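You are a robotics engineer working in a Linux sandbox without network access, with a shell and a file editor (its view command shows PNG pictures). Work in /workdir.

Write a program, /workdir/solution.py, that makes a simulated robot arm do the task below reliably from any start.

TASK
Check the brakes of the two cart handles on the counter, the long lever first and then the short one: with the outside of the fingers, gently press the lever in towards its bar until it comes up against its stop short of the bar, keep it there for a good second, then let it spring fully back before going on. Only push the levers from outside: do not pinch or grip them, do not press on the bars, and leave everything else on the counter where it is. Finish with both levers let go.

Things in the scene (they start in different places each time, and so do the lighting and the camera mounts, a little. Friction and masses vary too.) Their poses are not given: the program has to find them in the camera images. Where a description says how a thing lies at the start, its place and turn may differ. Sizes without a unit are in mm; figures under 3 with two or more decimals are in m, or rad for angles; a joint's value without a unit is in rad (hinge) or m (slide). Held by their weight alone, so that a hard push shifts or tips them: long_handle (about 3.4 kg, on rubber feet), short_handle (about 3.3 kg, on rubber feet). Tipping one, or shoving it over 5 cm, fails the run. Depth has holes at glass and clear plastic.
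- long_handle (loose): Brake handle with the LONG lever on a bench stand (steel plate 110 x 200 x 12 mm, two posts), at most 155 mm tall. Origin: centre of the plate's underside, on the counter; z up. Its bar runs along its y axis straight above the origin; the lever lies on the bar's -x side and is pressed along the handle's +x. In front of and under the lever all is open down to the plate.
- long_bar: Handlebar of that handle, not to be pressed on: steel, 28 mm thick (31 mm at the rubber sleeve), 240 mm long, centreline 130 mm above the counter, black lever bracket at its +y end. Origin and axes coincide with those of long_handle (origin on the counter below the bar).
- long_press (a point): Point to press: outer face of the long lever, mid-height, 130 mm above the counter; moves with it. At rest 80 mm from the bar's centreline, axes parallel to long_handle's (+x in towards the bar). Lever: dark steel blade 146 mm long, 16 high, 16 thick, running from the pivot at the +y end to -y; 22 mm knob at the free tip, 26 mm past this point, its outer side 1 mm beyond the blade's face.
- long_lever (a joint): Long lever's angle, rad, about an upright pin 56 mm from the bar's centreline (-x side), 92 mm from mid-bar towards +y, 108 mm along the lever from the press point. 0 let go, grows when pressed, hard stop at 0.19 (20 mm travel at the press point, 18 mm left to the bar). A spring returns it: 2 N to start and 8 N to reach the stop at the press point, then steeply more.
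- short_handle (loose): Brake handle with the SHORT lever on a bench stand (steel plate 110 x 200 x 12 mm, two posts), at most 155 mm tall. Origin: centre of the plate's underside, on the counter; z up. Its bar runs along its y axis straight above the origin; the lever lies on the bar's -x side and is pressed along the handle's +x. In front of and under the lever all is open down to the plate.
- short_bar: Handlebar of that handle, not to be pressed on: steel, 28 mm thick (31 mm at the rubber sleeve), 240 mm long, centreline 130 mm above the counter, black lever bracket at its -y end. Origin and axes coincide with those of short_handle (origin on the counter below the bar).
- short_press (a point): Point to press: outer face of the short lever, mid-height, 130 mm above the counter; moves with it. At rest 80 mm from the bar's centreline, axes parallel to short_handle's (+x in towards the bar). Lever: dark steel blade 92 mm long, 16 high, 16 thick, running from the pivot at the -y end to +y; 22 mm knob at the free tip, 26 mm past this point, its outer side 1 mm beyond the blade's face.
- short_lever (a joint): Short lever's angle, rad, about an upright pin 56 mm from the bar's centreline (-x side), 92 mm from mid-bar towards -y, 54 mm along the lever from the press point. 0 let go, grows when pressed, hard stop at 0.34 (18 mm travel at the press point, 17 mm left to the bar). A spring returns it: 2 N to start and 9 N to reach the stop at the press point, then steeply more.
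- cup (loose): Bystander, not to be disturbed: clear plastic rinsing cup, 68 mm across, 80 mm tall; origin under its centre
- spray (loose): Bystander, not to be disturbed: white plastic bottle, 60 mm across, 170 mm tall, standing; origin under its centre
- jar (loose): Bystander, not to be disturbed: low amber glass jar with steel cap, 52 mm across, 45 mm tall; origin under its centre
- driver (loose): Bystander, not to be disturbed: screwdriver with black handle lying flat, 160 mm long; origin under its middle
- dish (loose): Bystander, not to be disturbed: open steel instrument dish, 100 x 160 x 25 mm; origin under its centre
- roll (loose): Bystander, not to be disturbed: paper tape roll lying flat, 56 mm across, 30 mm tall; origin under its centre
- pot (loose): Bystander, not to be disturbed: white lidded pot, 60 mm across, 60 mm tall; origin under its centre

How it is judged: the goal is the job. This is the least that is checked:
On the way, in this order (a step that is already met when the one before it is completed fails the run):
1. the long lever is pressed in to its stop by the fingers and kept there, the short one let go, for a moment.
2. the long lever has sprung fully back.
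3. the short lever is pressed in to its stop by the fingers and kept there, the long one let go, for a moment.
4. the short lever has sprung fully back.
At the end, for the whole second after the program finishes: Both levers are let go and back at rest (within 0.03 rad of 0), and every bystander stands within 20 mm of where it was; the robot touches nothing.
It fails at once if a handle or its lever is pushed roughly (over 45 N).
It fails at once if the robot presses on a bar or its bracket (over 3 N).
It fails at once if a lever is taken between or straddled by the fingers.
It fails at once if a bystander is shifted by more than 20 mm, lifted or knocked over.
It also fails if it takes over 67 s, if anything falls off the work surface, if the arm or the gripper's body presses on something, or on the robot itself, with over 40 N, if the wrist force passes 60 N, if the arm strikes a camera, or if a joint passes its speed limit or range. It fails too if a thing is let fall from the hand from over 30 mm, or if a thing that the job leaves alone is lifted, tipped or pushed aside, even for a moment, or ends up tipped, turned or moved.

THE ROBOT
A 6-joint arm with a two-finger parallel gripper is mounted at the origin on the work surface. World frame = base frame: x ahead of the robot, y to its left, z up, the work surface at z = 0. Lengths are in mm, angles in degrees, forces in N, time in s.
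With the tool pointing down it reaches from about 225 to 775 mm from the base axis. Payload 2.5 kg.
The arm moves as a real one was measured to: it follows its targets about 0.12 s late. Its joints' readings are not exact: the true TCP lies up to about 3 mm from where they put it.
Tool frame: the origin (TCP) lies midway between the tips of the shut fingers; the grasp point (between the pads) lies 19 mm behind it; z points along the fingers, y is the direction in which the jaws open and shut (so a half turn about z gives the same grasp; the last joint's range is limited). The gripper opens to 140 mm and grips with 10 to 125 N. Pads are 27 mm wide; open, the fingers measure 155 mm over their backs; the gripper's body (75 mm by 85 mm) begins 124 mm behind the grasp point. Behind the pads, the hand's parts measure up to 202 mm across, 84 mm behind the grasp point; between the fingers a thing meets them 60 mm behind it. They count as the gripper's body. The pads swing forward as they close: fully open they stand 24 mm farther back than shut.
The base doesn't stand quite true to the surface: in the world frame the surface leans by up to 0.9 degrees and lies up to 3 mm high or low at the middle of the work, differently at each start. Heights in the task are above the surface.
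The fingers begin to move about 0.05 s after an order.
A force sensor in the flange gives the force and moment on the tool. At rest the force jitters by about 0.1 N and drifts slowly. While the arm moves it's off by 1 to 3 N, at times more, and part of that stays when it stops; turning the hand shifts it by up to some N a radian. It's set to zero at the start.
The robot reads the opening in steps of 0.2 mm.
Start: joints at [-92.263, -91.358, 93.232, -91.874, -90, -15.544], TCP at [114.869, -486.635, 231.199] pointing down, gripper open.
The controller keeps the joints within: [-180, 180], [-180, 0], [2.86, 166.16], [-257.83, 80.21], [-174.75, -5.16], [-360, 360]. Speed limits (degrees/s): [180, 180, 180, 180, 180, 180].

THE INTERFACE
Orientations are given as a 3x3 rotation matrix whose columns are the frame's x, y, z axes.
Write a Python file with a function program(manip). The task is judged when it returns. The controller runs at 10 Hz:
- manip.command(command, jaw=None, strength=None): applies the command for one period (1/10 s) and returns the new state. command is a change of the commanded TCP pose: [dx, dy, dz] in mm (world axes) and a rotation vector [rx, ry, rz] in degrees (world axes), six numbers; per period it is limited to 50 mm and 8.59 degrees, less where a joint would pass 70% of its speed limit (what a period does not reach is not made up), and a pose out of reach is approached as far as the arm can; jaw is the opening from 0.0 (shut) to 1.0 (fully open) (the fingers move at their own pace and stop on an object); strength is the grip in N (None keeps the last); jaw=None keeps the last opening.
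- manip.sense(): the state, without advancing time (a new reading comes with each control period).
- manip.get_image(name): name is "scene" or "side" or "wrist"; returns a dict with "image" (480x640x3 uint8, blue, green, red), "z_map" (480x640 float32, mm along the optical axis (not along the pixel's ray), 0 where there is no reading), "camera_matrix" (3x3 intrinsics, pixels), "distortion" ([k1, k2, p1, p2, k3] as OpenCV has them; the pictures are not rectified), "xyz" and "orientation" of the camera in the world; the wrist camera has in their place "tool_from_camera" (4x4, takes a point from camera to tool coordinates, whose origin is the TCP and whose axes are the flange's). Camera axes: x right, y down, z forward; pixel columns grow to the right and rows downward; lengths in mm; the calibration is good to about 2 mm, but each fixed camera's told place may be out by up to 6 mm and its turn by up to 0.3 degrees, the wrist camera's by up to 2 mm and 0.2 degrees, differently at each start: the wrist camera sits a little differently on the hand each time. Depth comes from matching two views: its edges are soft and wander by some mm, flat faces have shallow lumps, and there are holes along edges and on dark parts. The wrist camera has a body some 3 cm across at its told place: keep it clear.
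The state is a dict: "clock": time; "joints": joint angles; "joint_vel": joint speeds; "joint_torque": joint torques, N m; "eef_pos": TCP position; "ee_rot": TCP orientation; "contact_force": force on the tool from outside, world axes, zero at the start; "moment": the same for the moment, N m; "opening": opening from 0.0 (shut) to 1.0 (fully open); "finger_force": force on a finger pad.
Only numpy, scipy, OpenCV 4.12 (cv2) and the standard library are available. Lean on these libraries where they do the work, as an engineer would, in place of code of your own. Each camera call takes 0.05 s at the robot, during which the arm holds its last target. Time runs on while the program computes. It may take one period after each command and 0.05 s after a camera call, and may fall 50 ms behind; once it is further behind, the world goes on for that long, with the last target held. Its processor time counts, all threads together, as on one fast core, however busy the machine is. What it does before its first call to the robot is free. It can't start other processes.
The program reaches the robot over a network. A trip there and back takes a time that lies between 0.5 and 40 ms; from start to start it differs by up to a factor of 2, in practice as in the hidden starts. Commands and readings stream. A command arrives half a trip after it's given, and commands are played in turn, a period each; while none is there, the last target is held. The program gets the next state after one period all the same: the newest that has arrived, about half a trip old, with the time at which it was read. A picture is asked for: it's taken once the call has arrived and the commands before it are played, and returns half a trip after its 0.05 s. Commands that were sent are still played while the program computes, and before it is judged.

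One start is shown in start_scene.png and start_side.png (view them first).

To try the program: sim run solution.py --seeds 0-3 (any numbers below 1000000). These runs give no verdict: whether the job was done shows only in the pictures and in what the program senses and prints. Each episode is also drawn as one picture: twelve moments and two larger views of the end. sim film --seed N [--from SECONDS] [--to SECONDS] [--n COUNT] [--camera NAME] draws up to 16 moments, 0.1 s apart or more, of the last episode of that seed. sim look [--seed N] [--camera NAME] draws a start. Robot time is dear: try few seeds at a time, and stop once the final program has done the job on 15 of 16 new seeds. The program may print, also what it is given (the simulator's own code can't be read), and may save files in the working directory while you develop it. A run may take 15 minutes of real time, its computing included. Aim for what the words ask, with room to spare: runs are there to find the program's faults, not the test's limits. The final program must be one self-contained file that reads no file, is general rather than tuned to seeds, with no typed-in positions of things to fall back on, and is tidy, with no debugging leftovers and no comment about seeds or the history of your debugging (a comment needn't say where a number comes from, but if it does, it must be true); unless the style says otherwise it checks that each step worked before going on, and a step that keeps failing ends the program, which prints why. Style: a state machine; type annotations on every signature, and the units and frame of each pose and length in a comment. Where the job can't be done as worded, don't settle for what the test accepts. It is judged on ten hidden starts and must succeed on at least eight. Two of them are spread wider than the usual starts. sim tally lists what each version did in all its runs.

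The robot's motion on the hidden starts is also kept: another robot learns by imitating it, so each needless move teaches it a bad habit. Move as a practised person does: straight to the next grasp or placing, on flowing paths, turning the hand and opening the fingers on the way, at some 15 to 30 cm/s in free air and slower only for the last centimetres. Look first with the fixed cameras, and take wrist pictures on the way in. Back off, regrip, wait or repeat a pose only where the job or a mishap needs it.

View /workdir/start_scene.png

View /workdir/start_side.png

```bash
cd /workdir; ls -la; sim --help; sim run --help; sim look --help; sim film --help; nproc; python3 -c "import matplotlib; print(1)"; python3 --version
```

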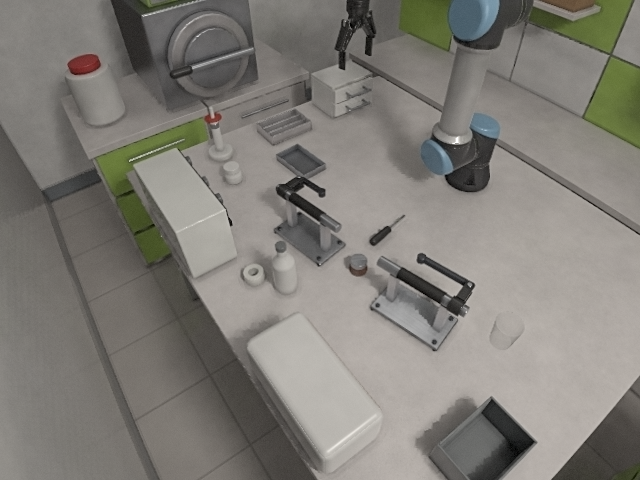

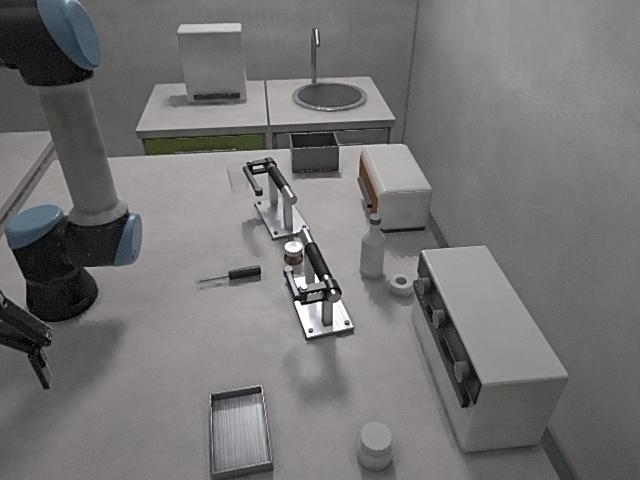

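```text
total 808
drwxr-xr-x  3 agent agent   4096 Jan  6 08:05 .
drwxr-xr-x 23 root  root    4096 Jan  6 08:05 ..
drwxr-xr-x  2 agent agent   4096 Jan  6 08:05 pics
-rw-r--r--  1 agent agent 393748 Jan  1  1970 start_scene.png
-rw-r--r--  1 agent agent 416754 Jan  1  1970 start_side.png
usage: sim [-h] {run,look,film,tally} ...

positional arguments:
  {run,look,film,tally}

options:
  -h, --help            show this help message and exit
usage: sim run [-h] [--seeds SEEDS] [--film] program

positional arguments:
  program

options:
  -h, --help     show this help message and exit
  --seeds SEEDS
  --film
usage: sim look [-h] [--seed SEED] [--camera CAMERA]

options:
  -h, --help       show this help message and exit
  --seed SEED
  --camera CAMERA
usage: sim film [-h] [--seed SEED] [--from START] [--to STOP] [--n N]
                [--camera CAMERA]

options:
  -h, --help       show this help message and exit
  --seed SEED
  --from START
  --to STOP
  --n N
  --camera CAMERA
4
Python 3.13.15
Traceback (most recent call last):
  File "<string>", line 1, in <module>
    import matplotlib; print(1)
    ^^^^^^^^^^^^^^^^^
ModuleNotFoundError: No module named 'matplotlib'
```

```bash
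cd /workdir; mkdir -p data; cat > dump.py <<'E'
import pickle, numpy as np, time, os
def program(manip):
    s=manip.sense()
    d={'state':s}
    for n in ('scene','side','wrist'):
        d[n]=manip.get_image(n)
    k=len([f for f in os.listdir('data') if f.startswith('start')])
    h=int(abs(d['scene']['xyz'][0]*1000))
    pickle.dump(d,open(f'data/start_{h}.pkl','wb'))
    print(h)
    np.set_printoptions(precision=3,suppress=True)
    print(s)
    for n in ('scene','side','wrist'):
        print(n,{k:v for k,v in d[n].items() if k not in('image','z_map')})
E
sim run dump.py --seeds 0-5; ls pics data
```

```text
seed 0: ran (1.47 s)
  peaks (forces smoothed over 0.04 s; joint_speed as a share of its limit): {'wrist_N': 0.02, 'joint_speed': 0.0}
  printed:
    1047371
    {'clock': 0.0, 'joints': array([-92.264, -91.359,  93.234, -91.873, -90.   , -15.547]), 'joint_vel': array([ 0.119, -0.077, -0.164, -0.113, -0.162,  0.013]), 'joint_torque': array([ -0.079, -21.969, -23.727,  -2.706,   0.003,   0.018]), 'eef_pos': array([ 114.862, -486.619,  231.186]), 'ee_rot': array([[ 0.23 , -0.973, -0.   ],
           [-0.973, -0.23 ,  0.   ],
           [-0.   , -0.   , -1.   ]]), 'contact_force': array([0., 0., 0.]), 'moment': array([-0.   , -0.001,  0.001]), 'finger_force': 0.0, 'opening': 1.0}
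    scene {'camera_matrix': array([[422.48 ,   0.   , 326.076],
           [  0.   , 422.48 , 236.274],
           [  0.   ,   0.   ,   1.   ]]), 'distortion': array([-0.087,  0.   ,  0.   ,  0.   ,  0.   ]), 'xyz': array([1047.372,  618.286,  955.071]), 'orientation': array([[-0.811,  0.428, -0.398],
           [ 0.585,  0.608, -0.537],
           [ 0.012, -0.669, -0.744]])}
    side {'camera_matrix': array([[493.599,   0.   , 320.605],
           [  0.   , 493.599, 244.531],
           [  0.   ,   0.   ,   1.   ]]), 'distortion': array([0.012, 0.   , 0.   , 0.   , 0.   ]), 'xyz': array([ 508.621, -923.765,  793.58 ]), 'orientation': array([[ 0.994, -0.074,  0.076],
           [-0.105, -0.594,  0.798],
           [-0.013, -0.801, -0.598]])}
    wrist {'camera_matrix': array([[387.598,   0.   , 314.935],
           [  0.   , 387.598, 243.212],
           [  0.   ,   0.   ,   1.   ]]), 'distortion': array([-0.031,  0.   ,  0.   ,  0.   ,  0.   ]), 'tool_from_camera': array([[  -0.   ,   -0.967,   -0.254,   85.78 ],
           [   1.   ,   -0.   ,    0.001,    4.217],
           [  -0.001,   -0.254,    0.967, -223.469],
           [   0.   ,    0.   ,    0.   ,    1.   ]])}
seed 1: ran (1.47 s)
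  peaks (forces smoothed over 0.04 s; joint_speed as a share of its limit): {'wrist_N': 0.03, 'joint_speed': 0.0}
  printed:
    1043008
    {'clock': 0.0, 'joints': array([-92.263, -91.357,  93.232, -91.874, -90.   , -15.543]), 'joint_vel': array([-0.027,  0.046, -0.149, -0.039,  0.254,  0.156]), 'joint_torque': array([  0.353, -22.443, -23.68 ,  -2.681,   0.074,   0.041]), 'eef_pos': array([ 114.877, -486.639,  231.194]), 'ee_rot': array([[ 0.23 , -0.973,  0.   ],
           [-0.973, -0.23 , -0.   ],
           [ 0.   , -0.   , -1.   ]]), 'contact_force': array([0., 0., 0.]), 'moment': array([0.014, 0.01 , 0.005]), 'finger_force': 0.0, 'opening': 1.0}
    scene {'camera_matrix': array([[422.48 ,   0.   , 326.076],
           [  0.   , 422.48 , 236.274],
           [  0.   ,   0.   ,   1.   ]]), 'distortion': array([-0.087,  0.   ,  0.   ,  0.   ,  0.   ]), 'xyz': array([1043.009,  647.764,  941.673]), 'orientation': array([[-0.832,  0.413, -0.37 ],
           [ 0.555,  0.614, -0.562],
           [-0.005, -0.672, -0.74 ]])}
    side {'camera_matrix': array([[493.599,   0.   , 320.605],
           [  0.   , 493.599, 244.531],
           [  0.   ,   0.   ,   1.   ]]), 'distortion': array([0.012, 0.   , 0.   , 0.   , 0.   ]), 'xyz': array([ 534.768, -919.019,  795.888]), 'orientation': array([[ 0.998, -0.055,  0.042],
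           [-0.067, -0.593,  0.802],
           [-0.019, -0.803, -0.595]])}
    wrist {'camera_matrix': array([[387.598,   0.   , 314.935],
           [  0.   , 387.598, 243.212],
           [  0.   ,   0.   ,   1.   ]]), 'distortion': array([-0.031,  0.   ,  0.   ,  0.   ,  0.   ]), 'tool_from_camera': array([[  -0.   ,   -0.967,   -0.254,   85.78 ],
           [   1.   ,   -0.   ,    0.001,    4.216],
           [  -0.001,   -0.254,    0.967, -223.471],
           [   0.   ,    0.   ,    0.   ,    1.   ]])}
seed 2: ran (1.47 s)
  peaks (forces smoothed over 0.04 s; joint_speed as a share of its limit): {'wrist_N': 0.02, 'joint_speed': 0.0}
  printed:
    1017143
    {'clock': 0.0, 'joints': array([-92.262, -91.357,  93.233, -91.874, -90.001, -15.543]), 'joint_vel': array([-0.06 , -0.099,  0.134,  0.106,  0.106, -0.171]), 'joint_torque': array([ -0.178, -21.971, -23.735,  -2.711,   0.001,  -0.032]), 'eef_pos': array([ 114.881, -486.623,  231.181]), 'ee_rot': array([[ 0.23 , -0.973, -0.   ],
           [-0.973, -0.23 ,  0.   ],
           [-0.   ,  0.   , -1.   ]]), 'contact_force': array([0., 0., 0.]), 'moment': array([-0.   ,  0.002,  0.002]), 'finger_force': 0.0, 'opening': 1.0}
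    scene {'camera_matrix': array([[422.48 ,   0.   , 326.076],
           [  0.   , 422.48 , 236.274],
           [  0.   ,   0.   ,   1.   ]]), 'distortion': array([-0.087,  0.   ,  0.   ,  0.   ,  0.   ]), 'xyz': array([1017.143,  642.637,  949.098]), 'orientation': array([[-0.843,  0.39 , -0.371],
           [ 0.538,  0.633, -0.557],
           [ 0.017, -0.669, -0.743]])}
    side {'camera_matrix': array([[493.599,   0.   , 320.605],
           [  0.   , 493.599, 244.531],
           [  0.   ,   0.   ,   1.   ]]), 'distortion': array([0.012, 0.   , 0.   , 0.   , 0.   ]), 'xyz': array([ 507.783, -917.06 ,  792.166]), 'orientation': array([[ 0.997, -0.026,  0.077],
           [-0.078, -0.58 ,  0.811],
           [ 0.024, -0.814, -0.581]])}
    wrist {'camera_matrix': array([[387.598,   0.   , 314.935],
           [  0.   , 387.598, 243.212],
           [  0.   ,   0.   ,   1.   ]]), 'distortion': array([-0.031,  0.   ,  0.   ,  0.   ,  0.   ]), 'tool_from_camera': array([[  -0.   ,   -0.967,   -0.254,   85.777],
           [   1.   ,   -0.   ,    0.001,    4.213],
           [  -0.001,   -0.254,    0.967, -223.473],
           [   0.   ,    0.   ,    0.   ,    1.   ]])}
seed 3: ran (1.47 s)
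  peaks (forces smoothed over 0.04 s; joint_speed as a share of its limit): {'wrist_N': 0.03, 'joint_speed': 0.0}
  printed:
    1022751
    {'clock': 0.0, 'joints': array([-92.263, -91.357,  93.232, -91.874, -89.998, -15.544]), 'joint_vel': array([-0.089,  0.109,  0.065,  0.072,  0.007, -0.105]), 'joint_torque': array([ -0.405, -22.274, -23.729,  -2.651,  -0.002,  -0.006]), 'eef_pos': array([ 114.886, -486.635,  231.193]), 'ee_rot': array([[ 0.23 , -0.973,  0.   ],
           [-0.973, -0.23 ,  0.   ],
           [ 0.   , -0.   , -1.   ]]), 'contact_force': array([0., 0., 0.]), 'moment': array([-0.011,  0.002,  0.009]), 'finger_force': 0.0, 'opening': 1.0}
    scene {'camera_matrix': array([[422.48 ,   0.   , 326.076],
           [  0.   , 422.48 , 236.274],
           [  0.   ,   0.   ,   1.   ]]), 'distortion': array([-0.087,  0.   ,  0.   ,  0.   ,  0.   ]), 'xyz': array([1022.752,  648.973,  948.39 ]), 'orientation': array([[-0.837,  0.407, -0.367],
           [ 0.548,  0.605, -0.578],
           [-0.013, -0.685, -0.729]])}
    side {'camera_matrix': array([[493.599,   0.   , 320.605],
           [  0.   , 493.599, 244.531],
           [  0.   ,   0.   ,   1.   ]]), 'distortion': array([0.012, 0.   , 0.   , 0.   , 0.   ]), 'xyz': array([ 513.337, -910.612,  785.504]), 'orientation': array([[ 0.998, -0.014,  0.064],
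           [-0.06 , -0.597,  0.8  ],
           [ 0.027, -0.802, -0.596]])}
    wrist {'camera_matrix': array([[387.598,   0.   , 314.935],
           [  0.   , 387.598, 243.212],
           [  0.   ,   0.   ,   1.   ]]), 'distortion': array([-0.031,  0.   ,  0.   ,  0.   ,  0.   ]), 'tool_from_camera': array([[  -0.   ,   -0.967,   -0.254,   85.779],
           [   1.   ,   -0.   ,    0.001,    4.216],
           [  -0.001,   -0.254,    0.967, -223.47 ],
           [   0.   ,    0.   ,    0.   ,    1.   ]])}
seed 4: ran (1.46 s)
  peaks (forces smoothed over 0.04 s; joint_speed as a share of its limit): {'wrist_N': 0.03, 'joint_speed': 0.0}
  printed:
    1070065
    {'clock': 0.0, 'joints': array([-92.263, -91.357,  93.232, -91.872, -90.   , -15.545]), 'joint_vel': array([-0.001,  0.058, -0.071, -0.081, -0.102,  0.044]), 'joint_torque': array([  0.281, -22.588, -23.71 ,  -2.668,  -0.017,  -0.024]), 'eef_pos': array([ 114.878, -486.622,  231.185]), 'ee_rot': array([[ 0.23 , -0.973,  0.   ],
           [-0.973, -0.23 ,  0.   ],
           [-0.   , -0.   , -1.   ]]), 'contact_force': array([0., 0., 0.]), 'moment': array([ 0.002, -0.004,  0.018]), 'finger_force': 0.0, 'opening': 1.0}
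    scene {'camera_matrix': array([[422.48 ,   0.   , 326.076],
           [  0.   , 422.48 , 236.274],
           [  0.   ,   0.   ,   1.   ]]), 'distortion': array([-0.087,  0.   ,  0.   ,  0.   ,  0.   ]), 'xyz': array([1070.065,  644.72 ,  934.628]), 'orientation': array([[-0.811,  0.4  , -0.428],
           [ 0.585,  0.58 , -0.567],
           [ 0.021, -0.71 , -0.704]])}
    side {'camera_matrix': array([[493.599,   0.   , 320.605],
           [  0.   , 493.599, 244.531],
           [  0.   ,   0.   ,   1.   ]]), 'distortion': array([0.012, 0.   , 0.   , 0.   , 0.   ]), 'xyz': array([ 509.488, -907.474,  800.429]), 'orientation': array([[ 0.991, -0.099,  0.089],
           [-0.13 , -0.604,  0.786],
           [-0.024, -0.791, -0.612]])}
    wrist {'camera_matrix': array([[387.598,   0.   , 314.935],
           [  0.   , 387.598, 243.212],
           [  0.   ,   0.   ,   1.   ]]), 'distortion': array([-0.031,  0.   ,  0.   ,  0.   ,  0.   ]), 'tool_from_camera': array([[  -0.   ,   -0.967,   -0.254,   85.781],
           [   1.   ,   -0.   ,    0.001,    4.217],
           [  -0.001,   -0.254,    0.967, -223.471],
           [   0.   ,    0.   ,    0.   ,    1.   ]])}
seed 5: ran (1.46 s)
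  peaks (forces smoothed over 0.04 s; joint_speed as a share of its limit): {'wrist_N': 0.03, 'joint_speed': 0.0}
  printed:
    1059566
    {'clock': 0.0, 'joints': array([-92.263, -91.359,  93.232, -91.876, -90.   , -15.546]), 'joint_vel': array([ 0.071,  0.217, -0.096, -0.19 ,  0.065, -0.003]), 'joint_torque': array([ -0.152, -21.984, -23.794,  -2.678,  -0.044,   0.021]), 'eef_pos': array([ 114.877, -486.641,  231.202]), 'ee_rot': array([[ 0.23 , -0.973,  0.   ],
           [-0.973, -0.23 , -0.   ],
           [ 0.   ,  0.   , -1.   ]]), 'contact_force': array([0., 0., 0.]), 'moment': array([-0.017, -0.006, -0.001]), 'finger_force': 0.0, 'opening': 1.0}
    scene {'camera_matrix': array([[422.48 ,   0.   , 326.076],
           [  0.   , 422.48 , 236.274],
           [  0.   ,   0.   ,   1.   ]]), 'distortion': array([-0.087,  0.   ,  0.   ,  0.   ,  0.   ]), 'xyz': array([1059.567,  633.65 ,  950.688]), 'orientation': array([[-0.828,  0.403, -0.391],
           [ 0.561,  0.605, -0.564],
           [ 0.009, -0.686, -0.727]])}
    side {'camera_matrix': array([[493.599,   0.   , 320.605],
           [  0.   , 493.599, 244.531],
           [  0.   ,   0.   ,   1.   ]]), 'distortion': array([0.012, 0.   , 0.   , 0.   , 0.   ]), 'xyz': array([ 514.229, -930.546,  799.927]), 'orientation': array([[ 0.997, -0.056,  0.053],
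           [-0.075, -0.582,  0.81 ],
           [-0.014, -0.811, -0.584]])}
    wrist {'camera_matrix': array([[387.598,   0.   , 314.935],
           [  0.   , 387.598, 243.212],
           [  0.   ,   0.   ,   1.   ]]), 'distortion': array([-0.031,  0.   ,  0.   ,  0.   ,  0.   ]), 'tool_from_camera': array([[  -0.   ,   -0.967,   -0.254,   85.777],
           [   1.   ,   -0.   ,    0.001,    4.214],
           [  -0.001,   -0.254,    0.967, -223.472],
           [   0.   ,    0.   ,    0.   ,    1.   ]])}
6 run
data:
start_1017143.pkl
start_1022751.pkl
start_1043008.pkl
start_1047371.pkl
start_1059566.pkl
start_1070065.pkl

pics:
```

```bash
cd /workdir; cat > viz.py <<'E'
import pickle,glob,numpy as np,cv2
def cloud(c):
    u,v=np.meshgrid(np.arange(640.),np.arange(480.))
    n=cv2.undistortPoints(np.stack([u,v],-1).reshape(-1,1,2),c['camera_matrix'],c['distortion']).reshape(480,640,2)
    z=c['z_map'];P=np.dstack([n*z[...,None],z])
    return P@c['orientation'].T+c['xyz'],z>0
def top(c,x0=200,x1=900,y0=-500,y1=500,s=1,col=False):
    P,ok=cloud(c);p=P[ok];im=c['image'][ok];o=np.argsort(p[:,2]);p=p[o];im=im[o]
    k=p[:,2]<260;p=p[k];im=im[k]
    out=np.zeros((int((x1-x0)*s),int((y1-y0)*s),3),np.uint8)
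    cs=cv2.applyColorMap(np.clip(p[:,2]*255/180,0,255).astype(np.uint8),cv2.COLORMAP_TURBO)[:,0]
    for q,cc in zip(p,im if col else cs):
        cv2.circle(out,(int((y1-q[1])*s),int((x1-q[0])*s)),1,cc.tolist(),-1)
    return out
if __name__=='__main__':
    ids=[1047371,1043008,1017143,1022751,1070065,1059566]
    D=[pickle.load(open(f'data/start_{i}.pkl','rb')) for i in ids]
    cv2.imwrite('pics/a.png',np.vstack([np.hstack([d['scene']['image'] for d in D[i:i+3]]) for i in(0,3)]))
    cv2.imwrite('pics/b.png',np.vstack([np.hstack([top(d[n]) for n in('scene','side')]) for d in D[:2]]))
E
python3 viz.py
```

View /workdir/pics/a.png

View /workdir/pics/b.png

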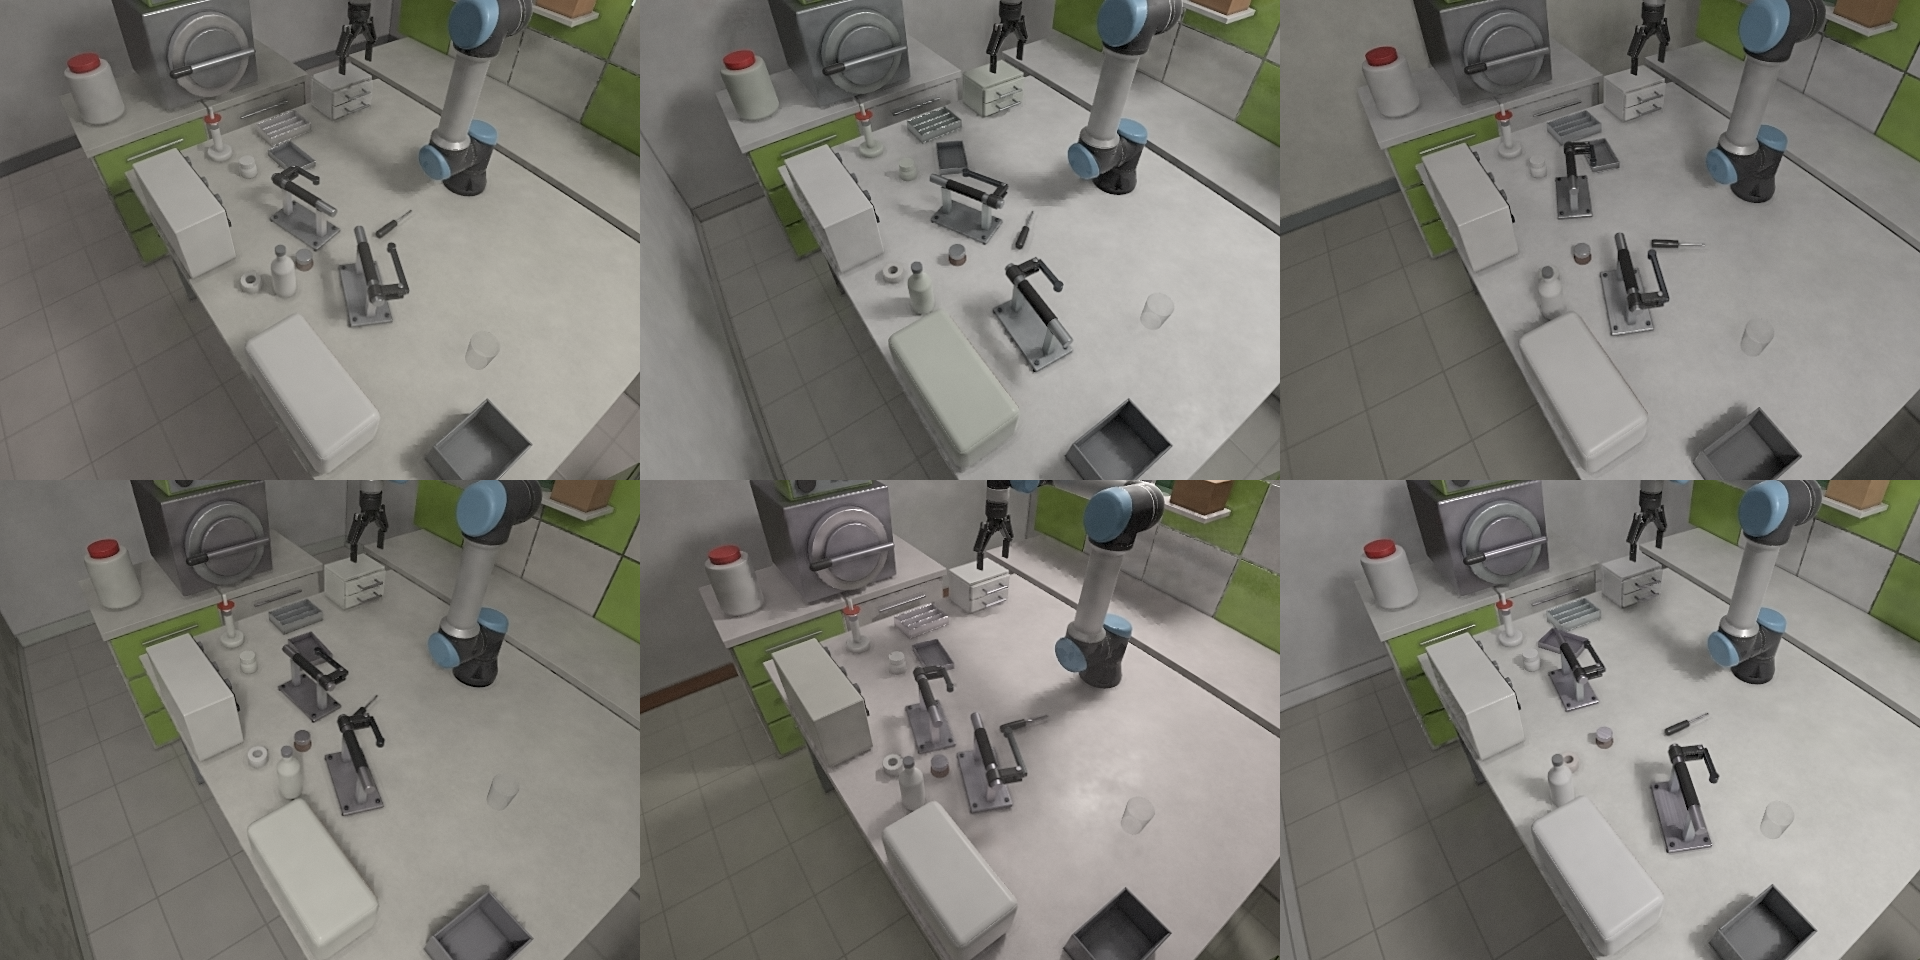

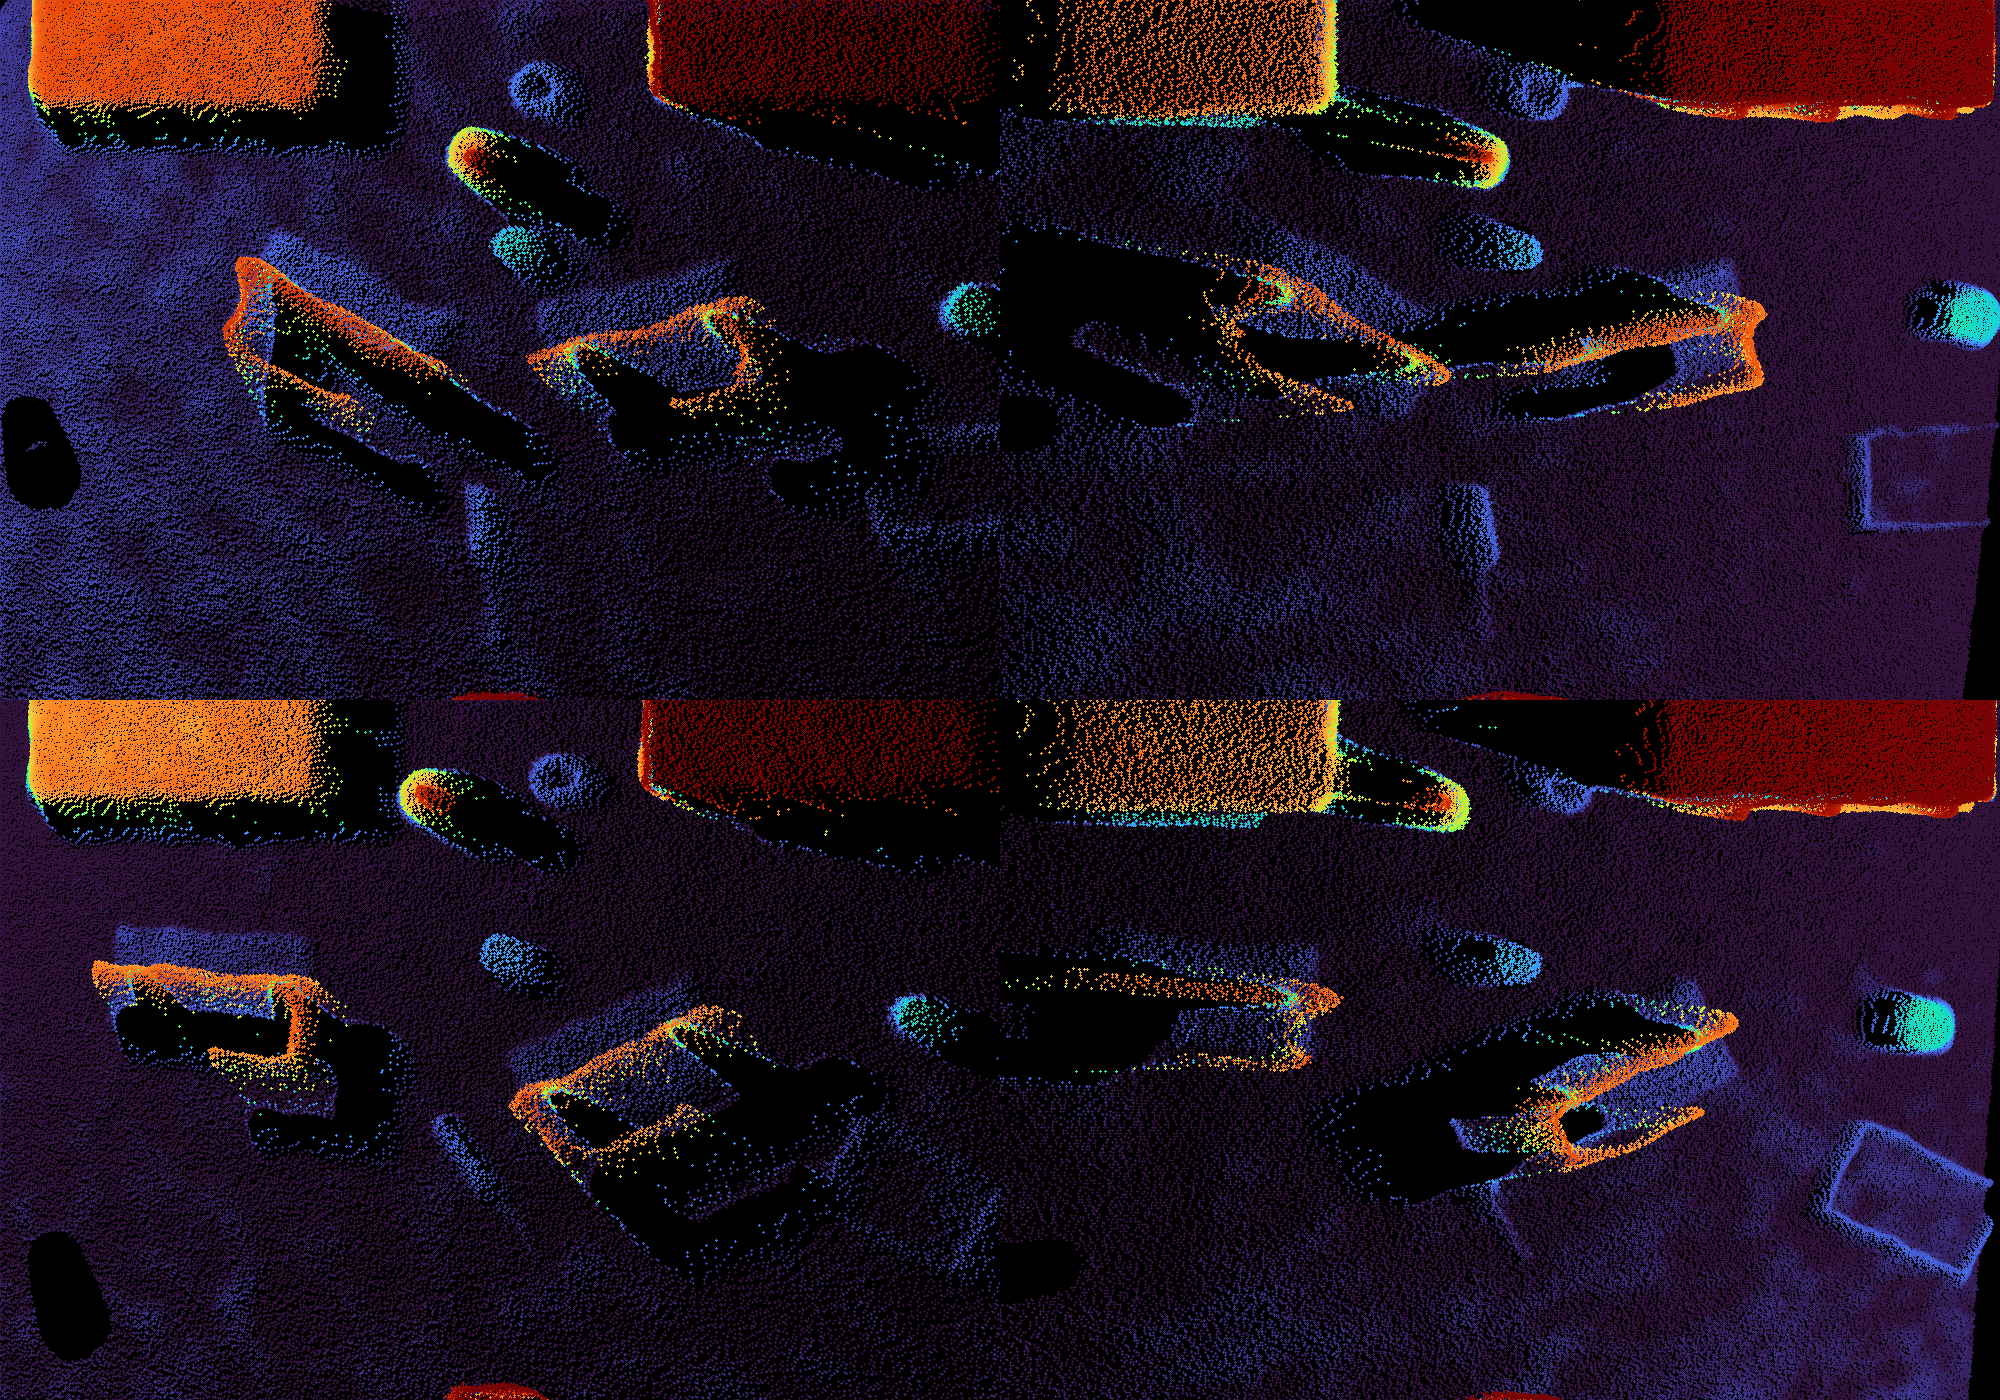

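```bash
cd /workdir; cat > perc.py <<'E'
from __future__ import annotations
from dataclasses import dataclass, replace
import cv2, numpy as np
from scipy.optimize import least_squares
from scipy.spatial.transform import Rotation
Array=np.ndarray
BAR_HEIGHT=130.
@dataclass(frozen=True)
class Lever:
    name:str; side:float; arm:float; stop:float
LONG=Lever('long',1.,108.,.19); SHORT=Lever('short',-1.,54.,.34)
def rot2(a): return np.array([[np.cos(a),-np.sin(a)],[np.sin(a),np.cos(a)]])
def camera_points(shot,stride=1):
    z=shot['z_map'][::stride,::stride]
    r,c=np.nonzero(z>0)
    px=np.column_stack([c,r]).astype(np.float32)*stride
    rays=cv2.undistortPoints(px[:,None],shot['camera_matrix'],shot['distortion'])[:,0]
    return np.column_stack([rays,np.ones(len(rays))])*z[r,c][:,None]
def fit_counter(p):
    r=np.hypot(p[:,0],p[:,1])
    p=p[(r>200)&(r<800)&(p[:,0]>0)&(abs(p[:,2])<30)][::7]
    A=np.column_stack([p[:,:2],np.ones(len(p))]);pl=np.array([0,0,np.median(p[:,2])])
    for tol in(15,8,4,3):
        k=abs(A@pl-p[:,2])<tol
        pl=np.linalg.lstsq(A[k],p[k,2],rcond=None)[0]
    return pl
def box(p,c,h):
    d=abs(p-c)-h
    return np.linalg.norm(np.maximum(d,0),axis=1)+np.minimum(d.max(1),0)
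def parts(p,L,angle=0.):
    # p handle frame with z from bar centreline
    q=p*[1,L.side,1]
    bar=np.maximum(np.hypot(q[:,0],q[:,2])-15,abs(q[:,1])-120)
    br=box(q,[-30,92,0],[45,12,13])
    l=np.column_stack([(q[:,:2]-[-56,92])@rot2(angle),q[:,2]])
    n=L.arm+26
    bl=np.minimum(box(l,[-16,(12-n)/2,0],[8,(n+12)/2,8]),np.linalg.norm(l-[-14,-n,0],axis=1)-11)
    return np.stack([bar,br,bl])
CELL=5.;R=32
def templates(L):
    g=np.mgrid[-R:R+1,-R:R+1].reshape(2,-1).T*CELL
    out=[]
    for yaw in np.radians(np.arange(-180,180,6)):
        d=parts(np.column_stack([g@rot2(yaw),np.zeros(len(g))]),L)
        t=sum(w*(x<0)/(x<0).sum() for w,x in zip((.45,.2,.35),d))
        m=d.min(0);ring=(m>12)&(m<35)
        out.append((yaw,(t-1.5*ring/ring.sum()).reshape(2*R+1,-1).astype(np.float32)))
    return out
E
cat > t1.py <<'E'
from perc import *
import pickle,time,glob
T={L:templates(L) for L in(LONG,SHORT)}
ims=[]
for i in [1047371,1043008,1017143,1022751,1070065,1059566]:
    d=pickle.load(open(f'data/start_{i}.pkl','rb'));t=time.process_time()
    S=[]
    for n in('scene','side'):
        p=camera_points(d[n])@d[n]['orientation'].T+d[n]['xyz'];pl=fit_counter(p)
        p[:,2]-=p[:,:2]@pl[:2]+pl[2]+130
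        print(n,np.degrees(pl[:2]).round(2),(pl@[500,0,1]).round(1))
        S.append(p[(p[:,2]>-12)&(p[:,2]<25)])
    t1=time.process_time()
    p=np.vstack(S);o=np.array([0,-800])
    occ=(np.histogram2d(p[:,0],p[:,1],[np.arange(0,950,CELL),np.arange(-800,800,CELL)])[0]>0).astype(np.float32)
    occ=cv2.morphologyEx(occ,cv2.MORPH_CLOSE,np.ones((2,2)))
    im=np.zeros((500,900,3),np.uint8)
    for s,c in zip(S,[(255,255,0),(0,255,255)]):
        for q in s: cv2.circle(im,(int(450-q[1]),int(800-q[0])),0,c)
    for L in T:
        res=[]
        for yaw,k in T[L]:
            _,v,_,loc=cv2.minMaxLoc(cv2.filter2D(occ,-1,k,borderType=cv2.BORDER_CONSTANT))
            res.append((v,yaw,o+(np.array(loc[::-1])+.5)*CELL))
        res.sort(key=lambda r:-r[0]);b=res[0]
        sec=[r for r in res if np.linalg.norm(r[2]-b[2])>50 or abs(r[1]-b[1])>.5][0]
        print(L.name,round(b[0],2),np.degrees(b[1]).round(),b[2],'2nd',round(sec[0],2),np.degrees(sec[1]).round(),sec[2])
        pts=np.array([[0,-120],[0,120],[0,92],[-72,92],[-72,92-L.arm-26]])*[1,L.side]@rot2(b[1]).T+b[2]
        cv2.polylines(im,[np.column_stack([450-pts[:,1],800-pts[:,0]]).astype(np.int32)],False,(0,0,255))
    print(t1-t,time.process_time()-t1);ims.append(im)
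cv2.imwrite('pics/a.png',np.vstack([np.hstack(ims[i:i+2]) for i in(0,2,4)]))
E
python3 t1.py
```

View /workdir/pics/a.png

```text
scene [-0.13  0.65] 3.3
side [-0.19  0.55] -0.3
long 0.9 -30.0 [577.5 162.5] 2nd 0.63 -162.0 [ 502.5 -162.5]
short 0.95 12.0 [ 572.5 -142.5] 2nd 0.66 150.0 [517.5 197.5]
0.42660510499999993 0.976669064
scene [-0.65  0.01] -1.6
side [-0.75 -0.08] -0.7
long 0.95 24.0 [ 537.5 -117.5] 2nd 0.62 -180.0 [547.5 297.5]
short 0.95 -6.0 [617.5 292.5] 2nd 0.65 -162.0 [ 467.5 -137.5]
0.3571382000000001 0.9383933669999998
scene [0.06 0.77] 2.5
side [0.46 0.61] 4.5
long 0.94 -24.0 [637.5 157.5] 2nd 0.62 156.0 [ 487.5 -247.5]
short 0.97 -24.0 [ 557.5 -272.5] 2nd 0.66 150.0 [577.5 197.5]
0.2876650980000002 0.832827237
scene [0.87 0.11] -8.4
side [ 1.01 -0.01] -10.9
long 0.91 6.0 [ 547.5 -197.5] 2nd 0.65 -90.0 [102.5 -32.5]
short 0.89 -18.0 [617.5 142.5] 2nd 0.67 -180.0 [ 477.5 -197.5]
0.28554647700000046 0.86287146
scene [-0.62 -0.22] 9.1
side [-0.55 -0.12] 4.1
long 0.93 -24.0 [617.5 127.5] 2nd 0.59 168.0 [ 557.5 -107.5]
short 0.93 -18.0 [ 632.5 -122.5] 2nd 0.65 150.0 [552.5 157.5]
0.29569195699999984 0.937750351
scene [-0.14  0.65] 2.9
side [0.08 0.82] 3.8
long 0.92 -12.0 [ 572.5 -262.5] 2nd 0.62 156.0 [527.5 322.5]
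short 0.95 -24.0 [592.5 292.5] 2nd 0.63 168.0 [ 502.5 -257.5]
0.35981254000000007 1.0264200200000007
```

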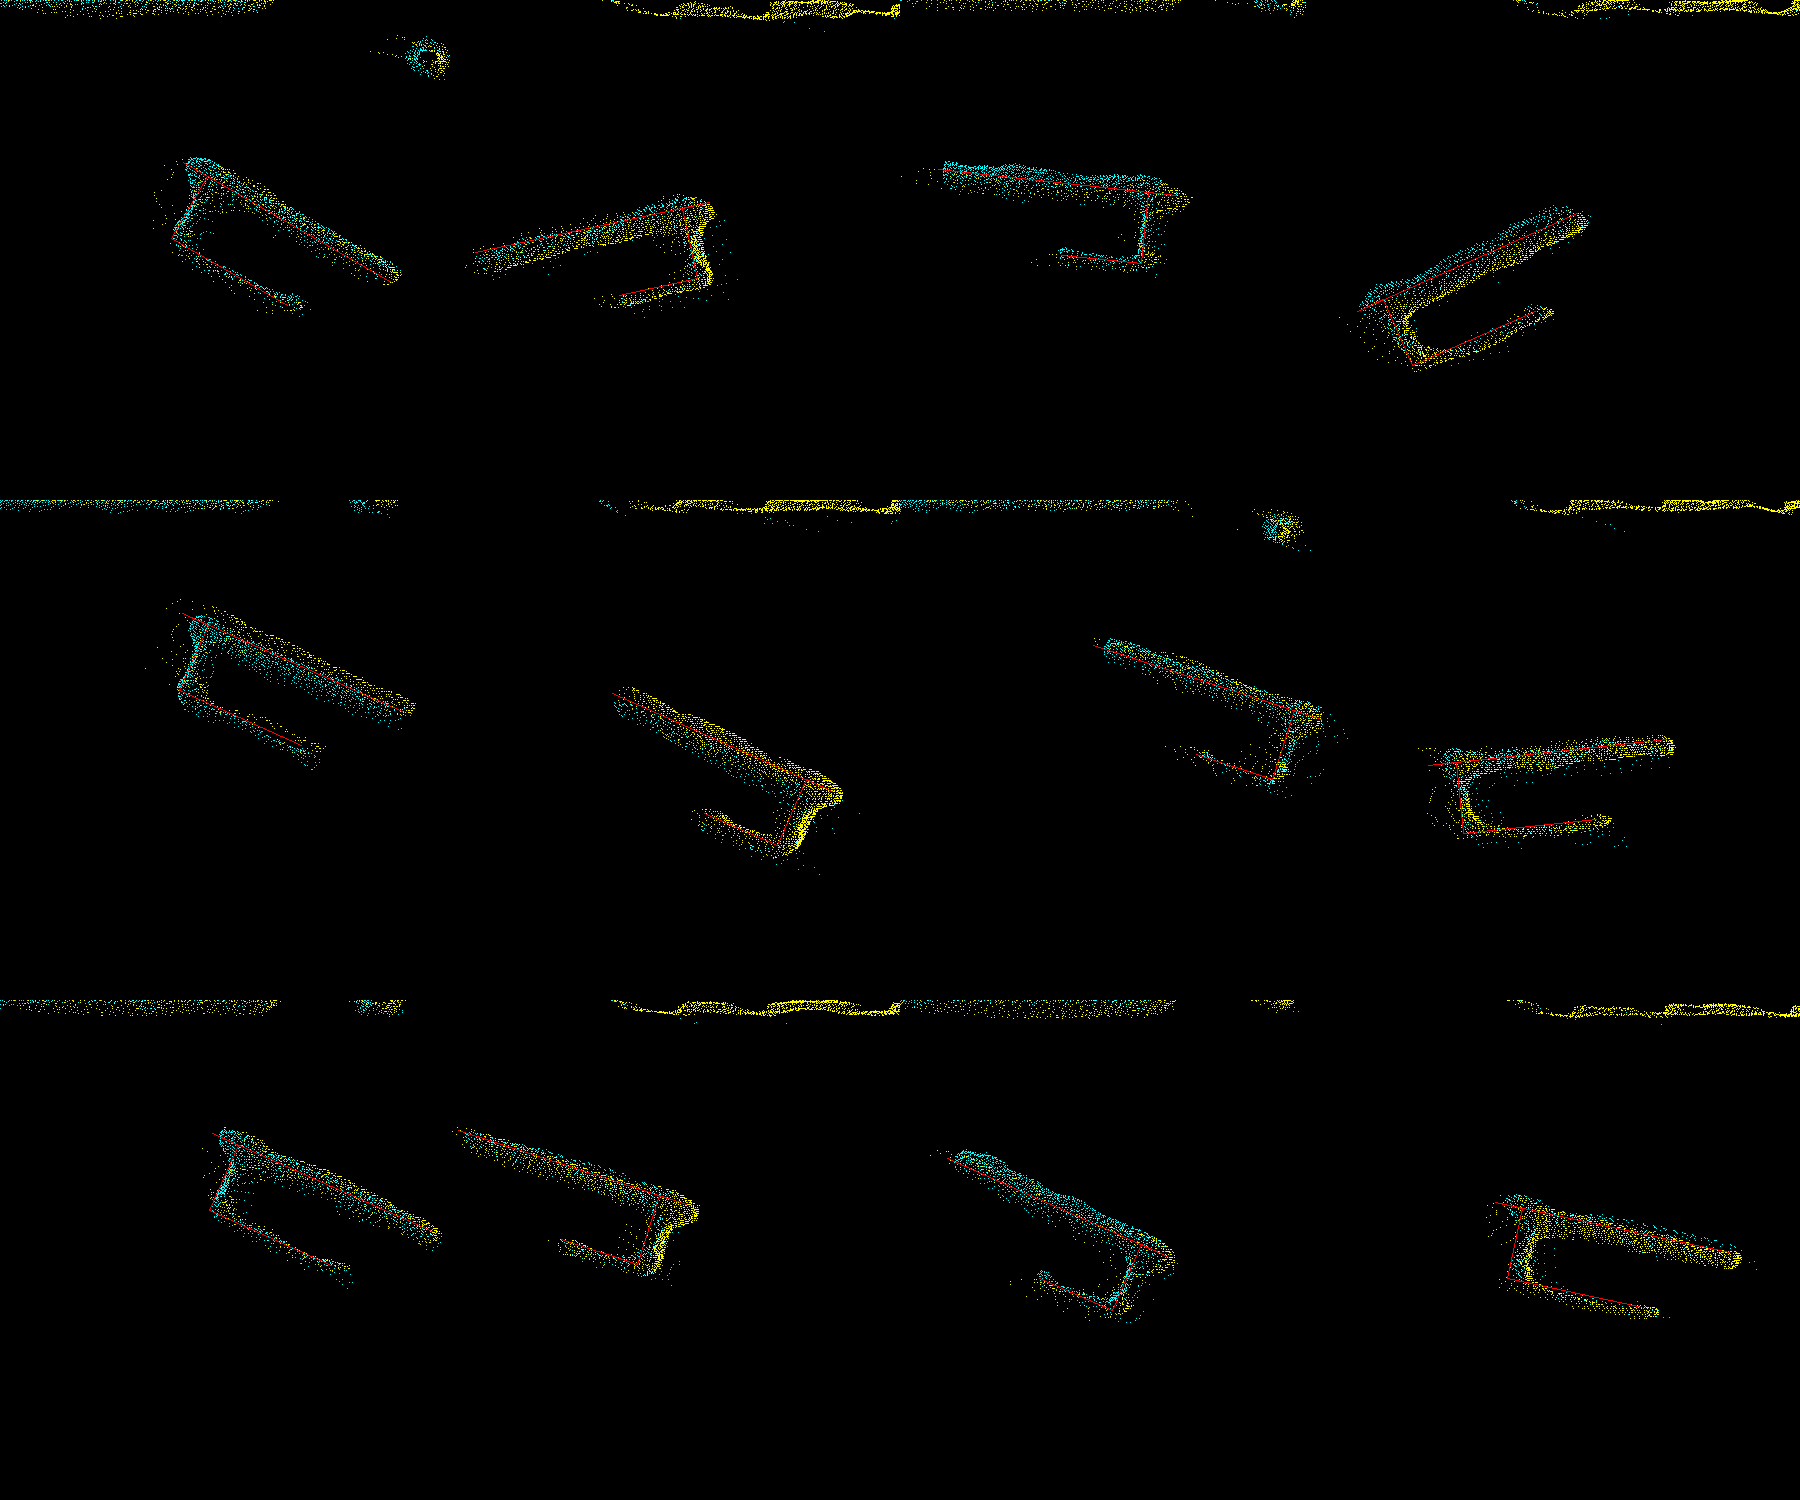

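```bash
cd /workdir; cat perc.py > exp1.py; cat >> exp1.py <<'E'
import pickle
T={L:templates(L) for L in(LONG,SHORT)}
def refine(p,L,x):
    def res(x,p): 
        return parts(np.column_stack([(p[:,:2]-x[:2])@rot2(x[3]),p[:,2]-x[2]]),L).min(0)
    for g in(15,6):
        q=p[(abs(res(x,p))<g)&(p[:,2]>x[2]-5)];q=q[::max(1,len(q)//1500)]
        x=least_squares(res,x,args=(q,),loss='soft_l1',f_scale=1.5,x_scale=[1,1,1,.01],max_nfev=15).x
    return x
def program(m):
    S=[];log=[];shots=[]
    for n in('scene','side'):
        c=m.get_image(n);p=camera_points(c)@c['orientation'].T+c['xyz'];pl=fit_counter(p)
        p[:,2]-=p[:,:2]@pl[:2]+pl[2]+130
        S.append(p[(p[:,2]>-12)&(p[:,2]<25)])
    p=np.vstack(S);o=np.array([0,-800])
    occ=(np.histogram2d(p[:,0],p[:,1],[np.arange(0,950,CELL),np.arange(-800,800,CELL)])[0]>0).astype(np.float32)
    H={}
    for L in T:
        res=[]
        for yaw,k in T[L]:
            _,v,_,loc=cv2.minMaxLoc(cv2.filter2D(occ,-1,k,borderType=cv2.BORDER_CONSTANT))
            res.append((v,yaw,o+(np.array(loc[::-1])+.5)*CELL))
        b=max(res,key=lambda r:r[0]);x=refine(p,L,np.array([*b[2],0,b[1]]));x[2]+=130;H[L]=x;print(x)
    s=m.sense();cur=[s['eef_pos'].copy(),Rotation.from_matrix(s['ee_rot'])];tag=['']
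    def step(p,r):
        s=m.command([*(p-cur[0]),*np.degrees((r*cur[1].inv()).as_rotvec())],jaw=0.,strength=60);cur[0]=p;cur[1]=r
        log.append((tag[0],p,s));return s
    def move(p,r,n,w=3):
        p0,r0=cur;d=(r*r0.inv()).as_rotvec()
        for i in range(1,n+1):
            u=i/n;u=u*u*(3-2*u);step(p0+(p-p0)*u,Rotation.from_rotvec(d*u)*r0)
        for i in range(w):s=step(p,r)
    def shoot(x,L):
        c=m.get_image('wrist');s=m.sense();shots.append((tag[0],c,s,x,L.name));t=c['tool_from_camera']
        return (camera_points(c,2)@t[:3,:3].T+t[:3,3])@s['ee_rot'].T+s['eef_pos']
    for L in T:
        x=H[L]
        def W(a,z): return np.array([*(x[:2]+rot2(x[3])@[a,L.side*(92-L.arm)]),x[2]+z])
        def O(a): return Rotation.from_matrix(np.array([[np.sin(a),-np.cos(a),0],[-np.cos(a),-np.sin(a),0],[0,0,-1]]))
        tag[0]=L.name+'go';move(W(-110,70),O(x[3]),30,5)
        x=refine(shoot(x,L),L,x);print(x)
        r=O(x[3]+L.side*L.stop)
        tag[0]=L.name+'down';move(W(-110,-15),r,12,5);shoot(x,L)
        f0=m.sense()['contact_force'];d=np.array([np.cos(x[3]),np.sin(x[3]),0])
        tag[0]=L.name+'press'
        for a in np.arange(-110,-58,.6):
            s=step(W(a,-15),r)
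            if -(s['contact_force']-f0)@d>11.5:break
        tag[0]=L.name+'hold';move(cur[0],r,10);shoot(x,L)
        tag[0]=L.name+'back';move(W(-110,-15),r,15);shoot(x,L)
        tag[0]=L.name+'up';move(W(-110,70),r,10);shoot(x,L)
    pickle.dump((log,shots),open('data/exp1.pkl','wb'))
E
sim run exp1.py --seeds 0 --film; ls pics
```

```text
seed 0: ran (36.93 s, 0.8 s of it while the program computed)
  peaks (forces smoothed over 0.04 s; joint_speed as a share of its limit): {'wrist_N': 21.57, 'joint_speed': 0.5}
  printed:
    [ 5.73520119e+02  1.55645201e+02  1.31393411e+02 -5.29284491e-01]
    [ 5.65730607e+02 -1.44119940e+02  1.30414509e+02  2.03583659e-01]
    [ 5.79888401e+02  1.61520980e+02  1.34159455e+02 -4.56444726e-01]
    [ 5.67365877e+02 -1.42678640e+02  1.32364876e+02  2.60299373e-01]
seed 0 drawn, picture: /workdir/pics/film_7_0.png
1 run
a.png
b.png
film_7_0.png
```

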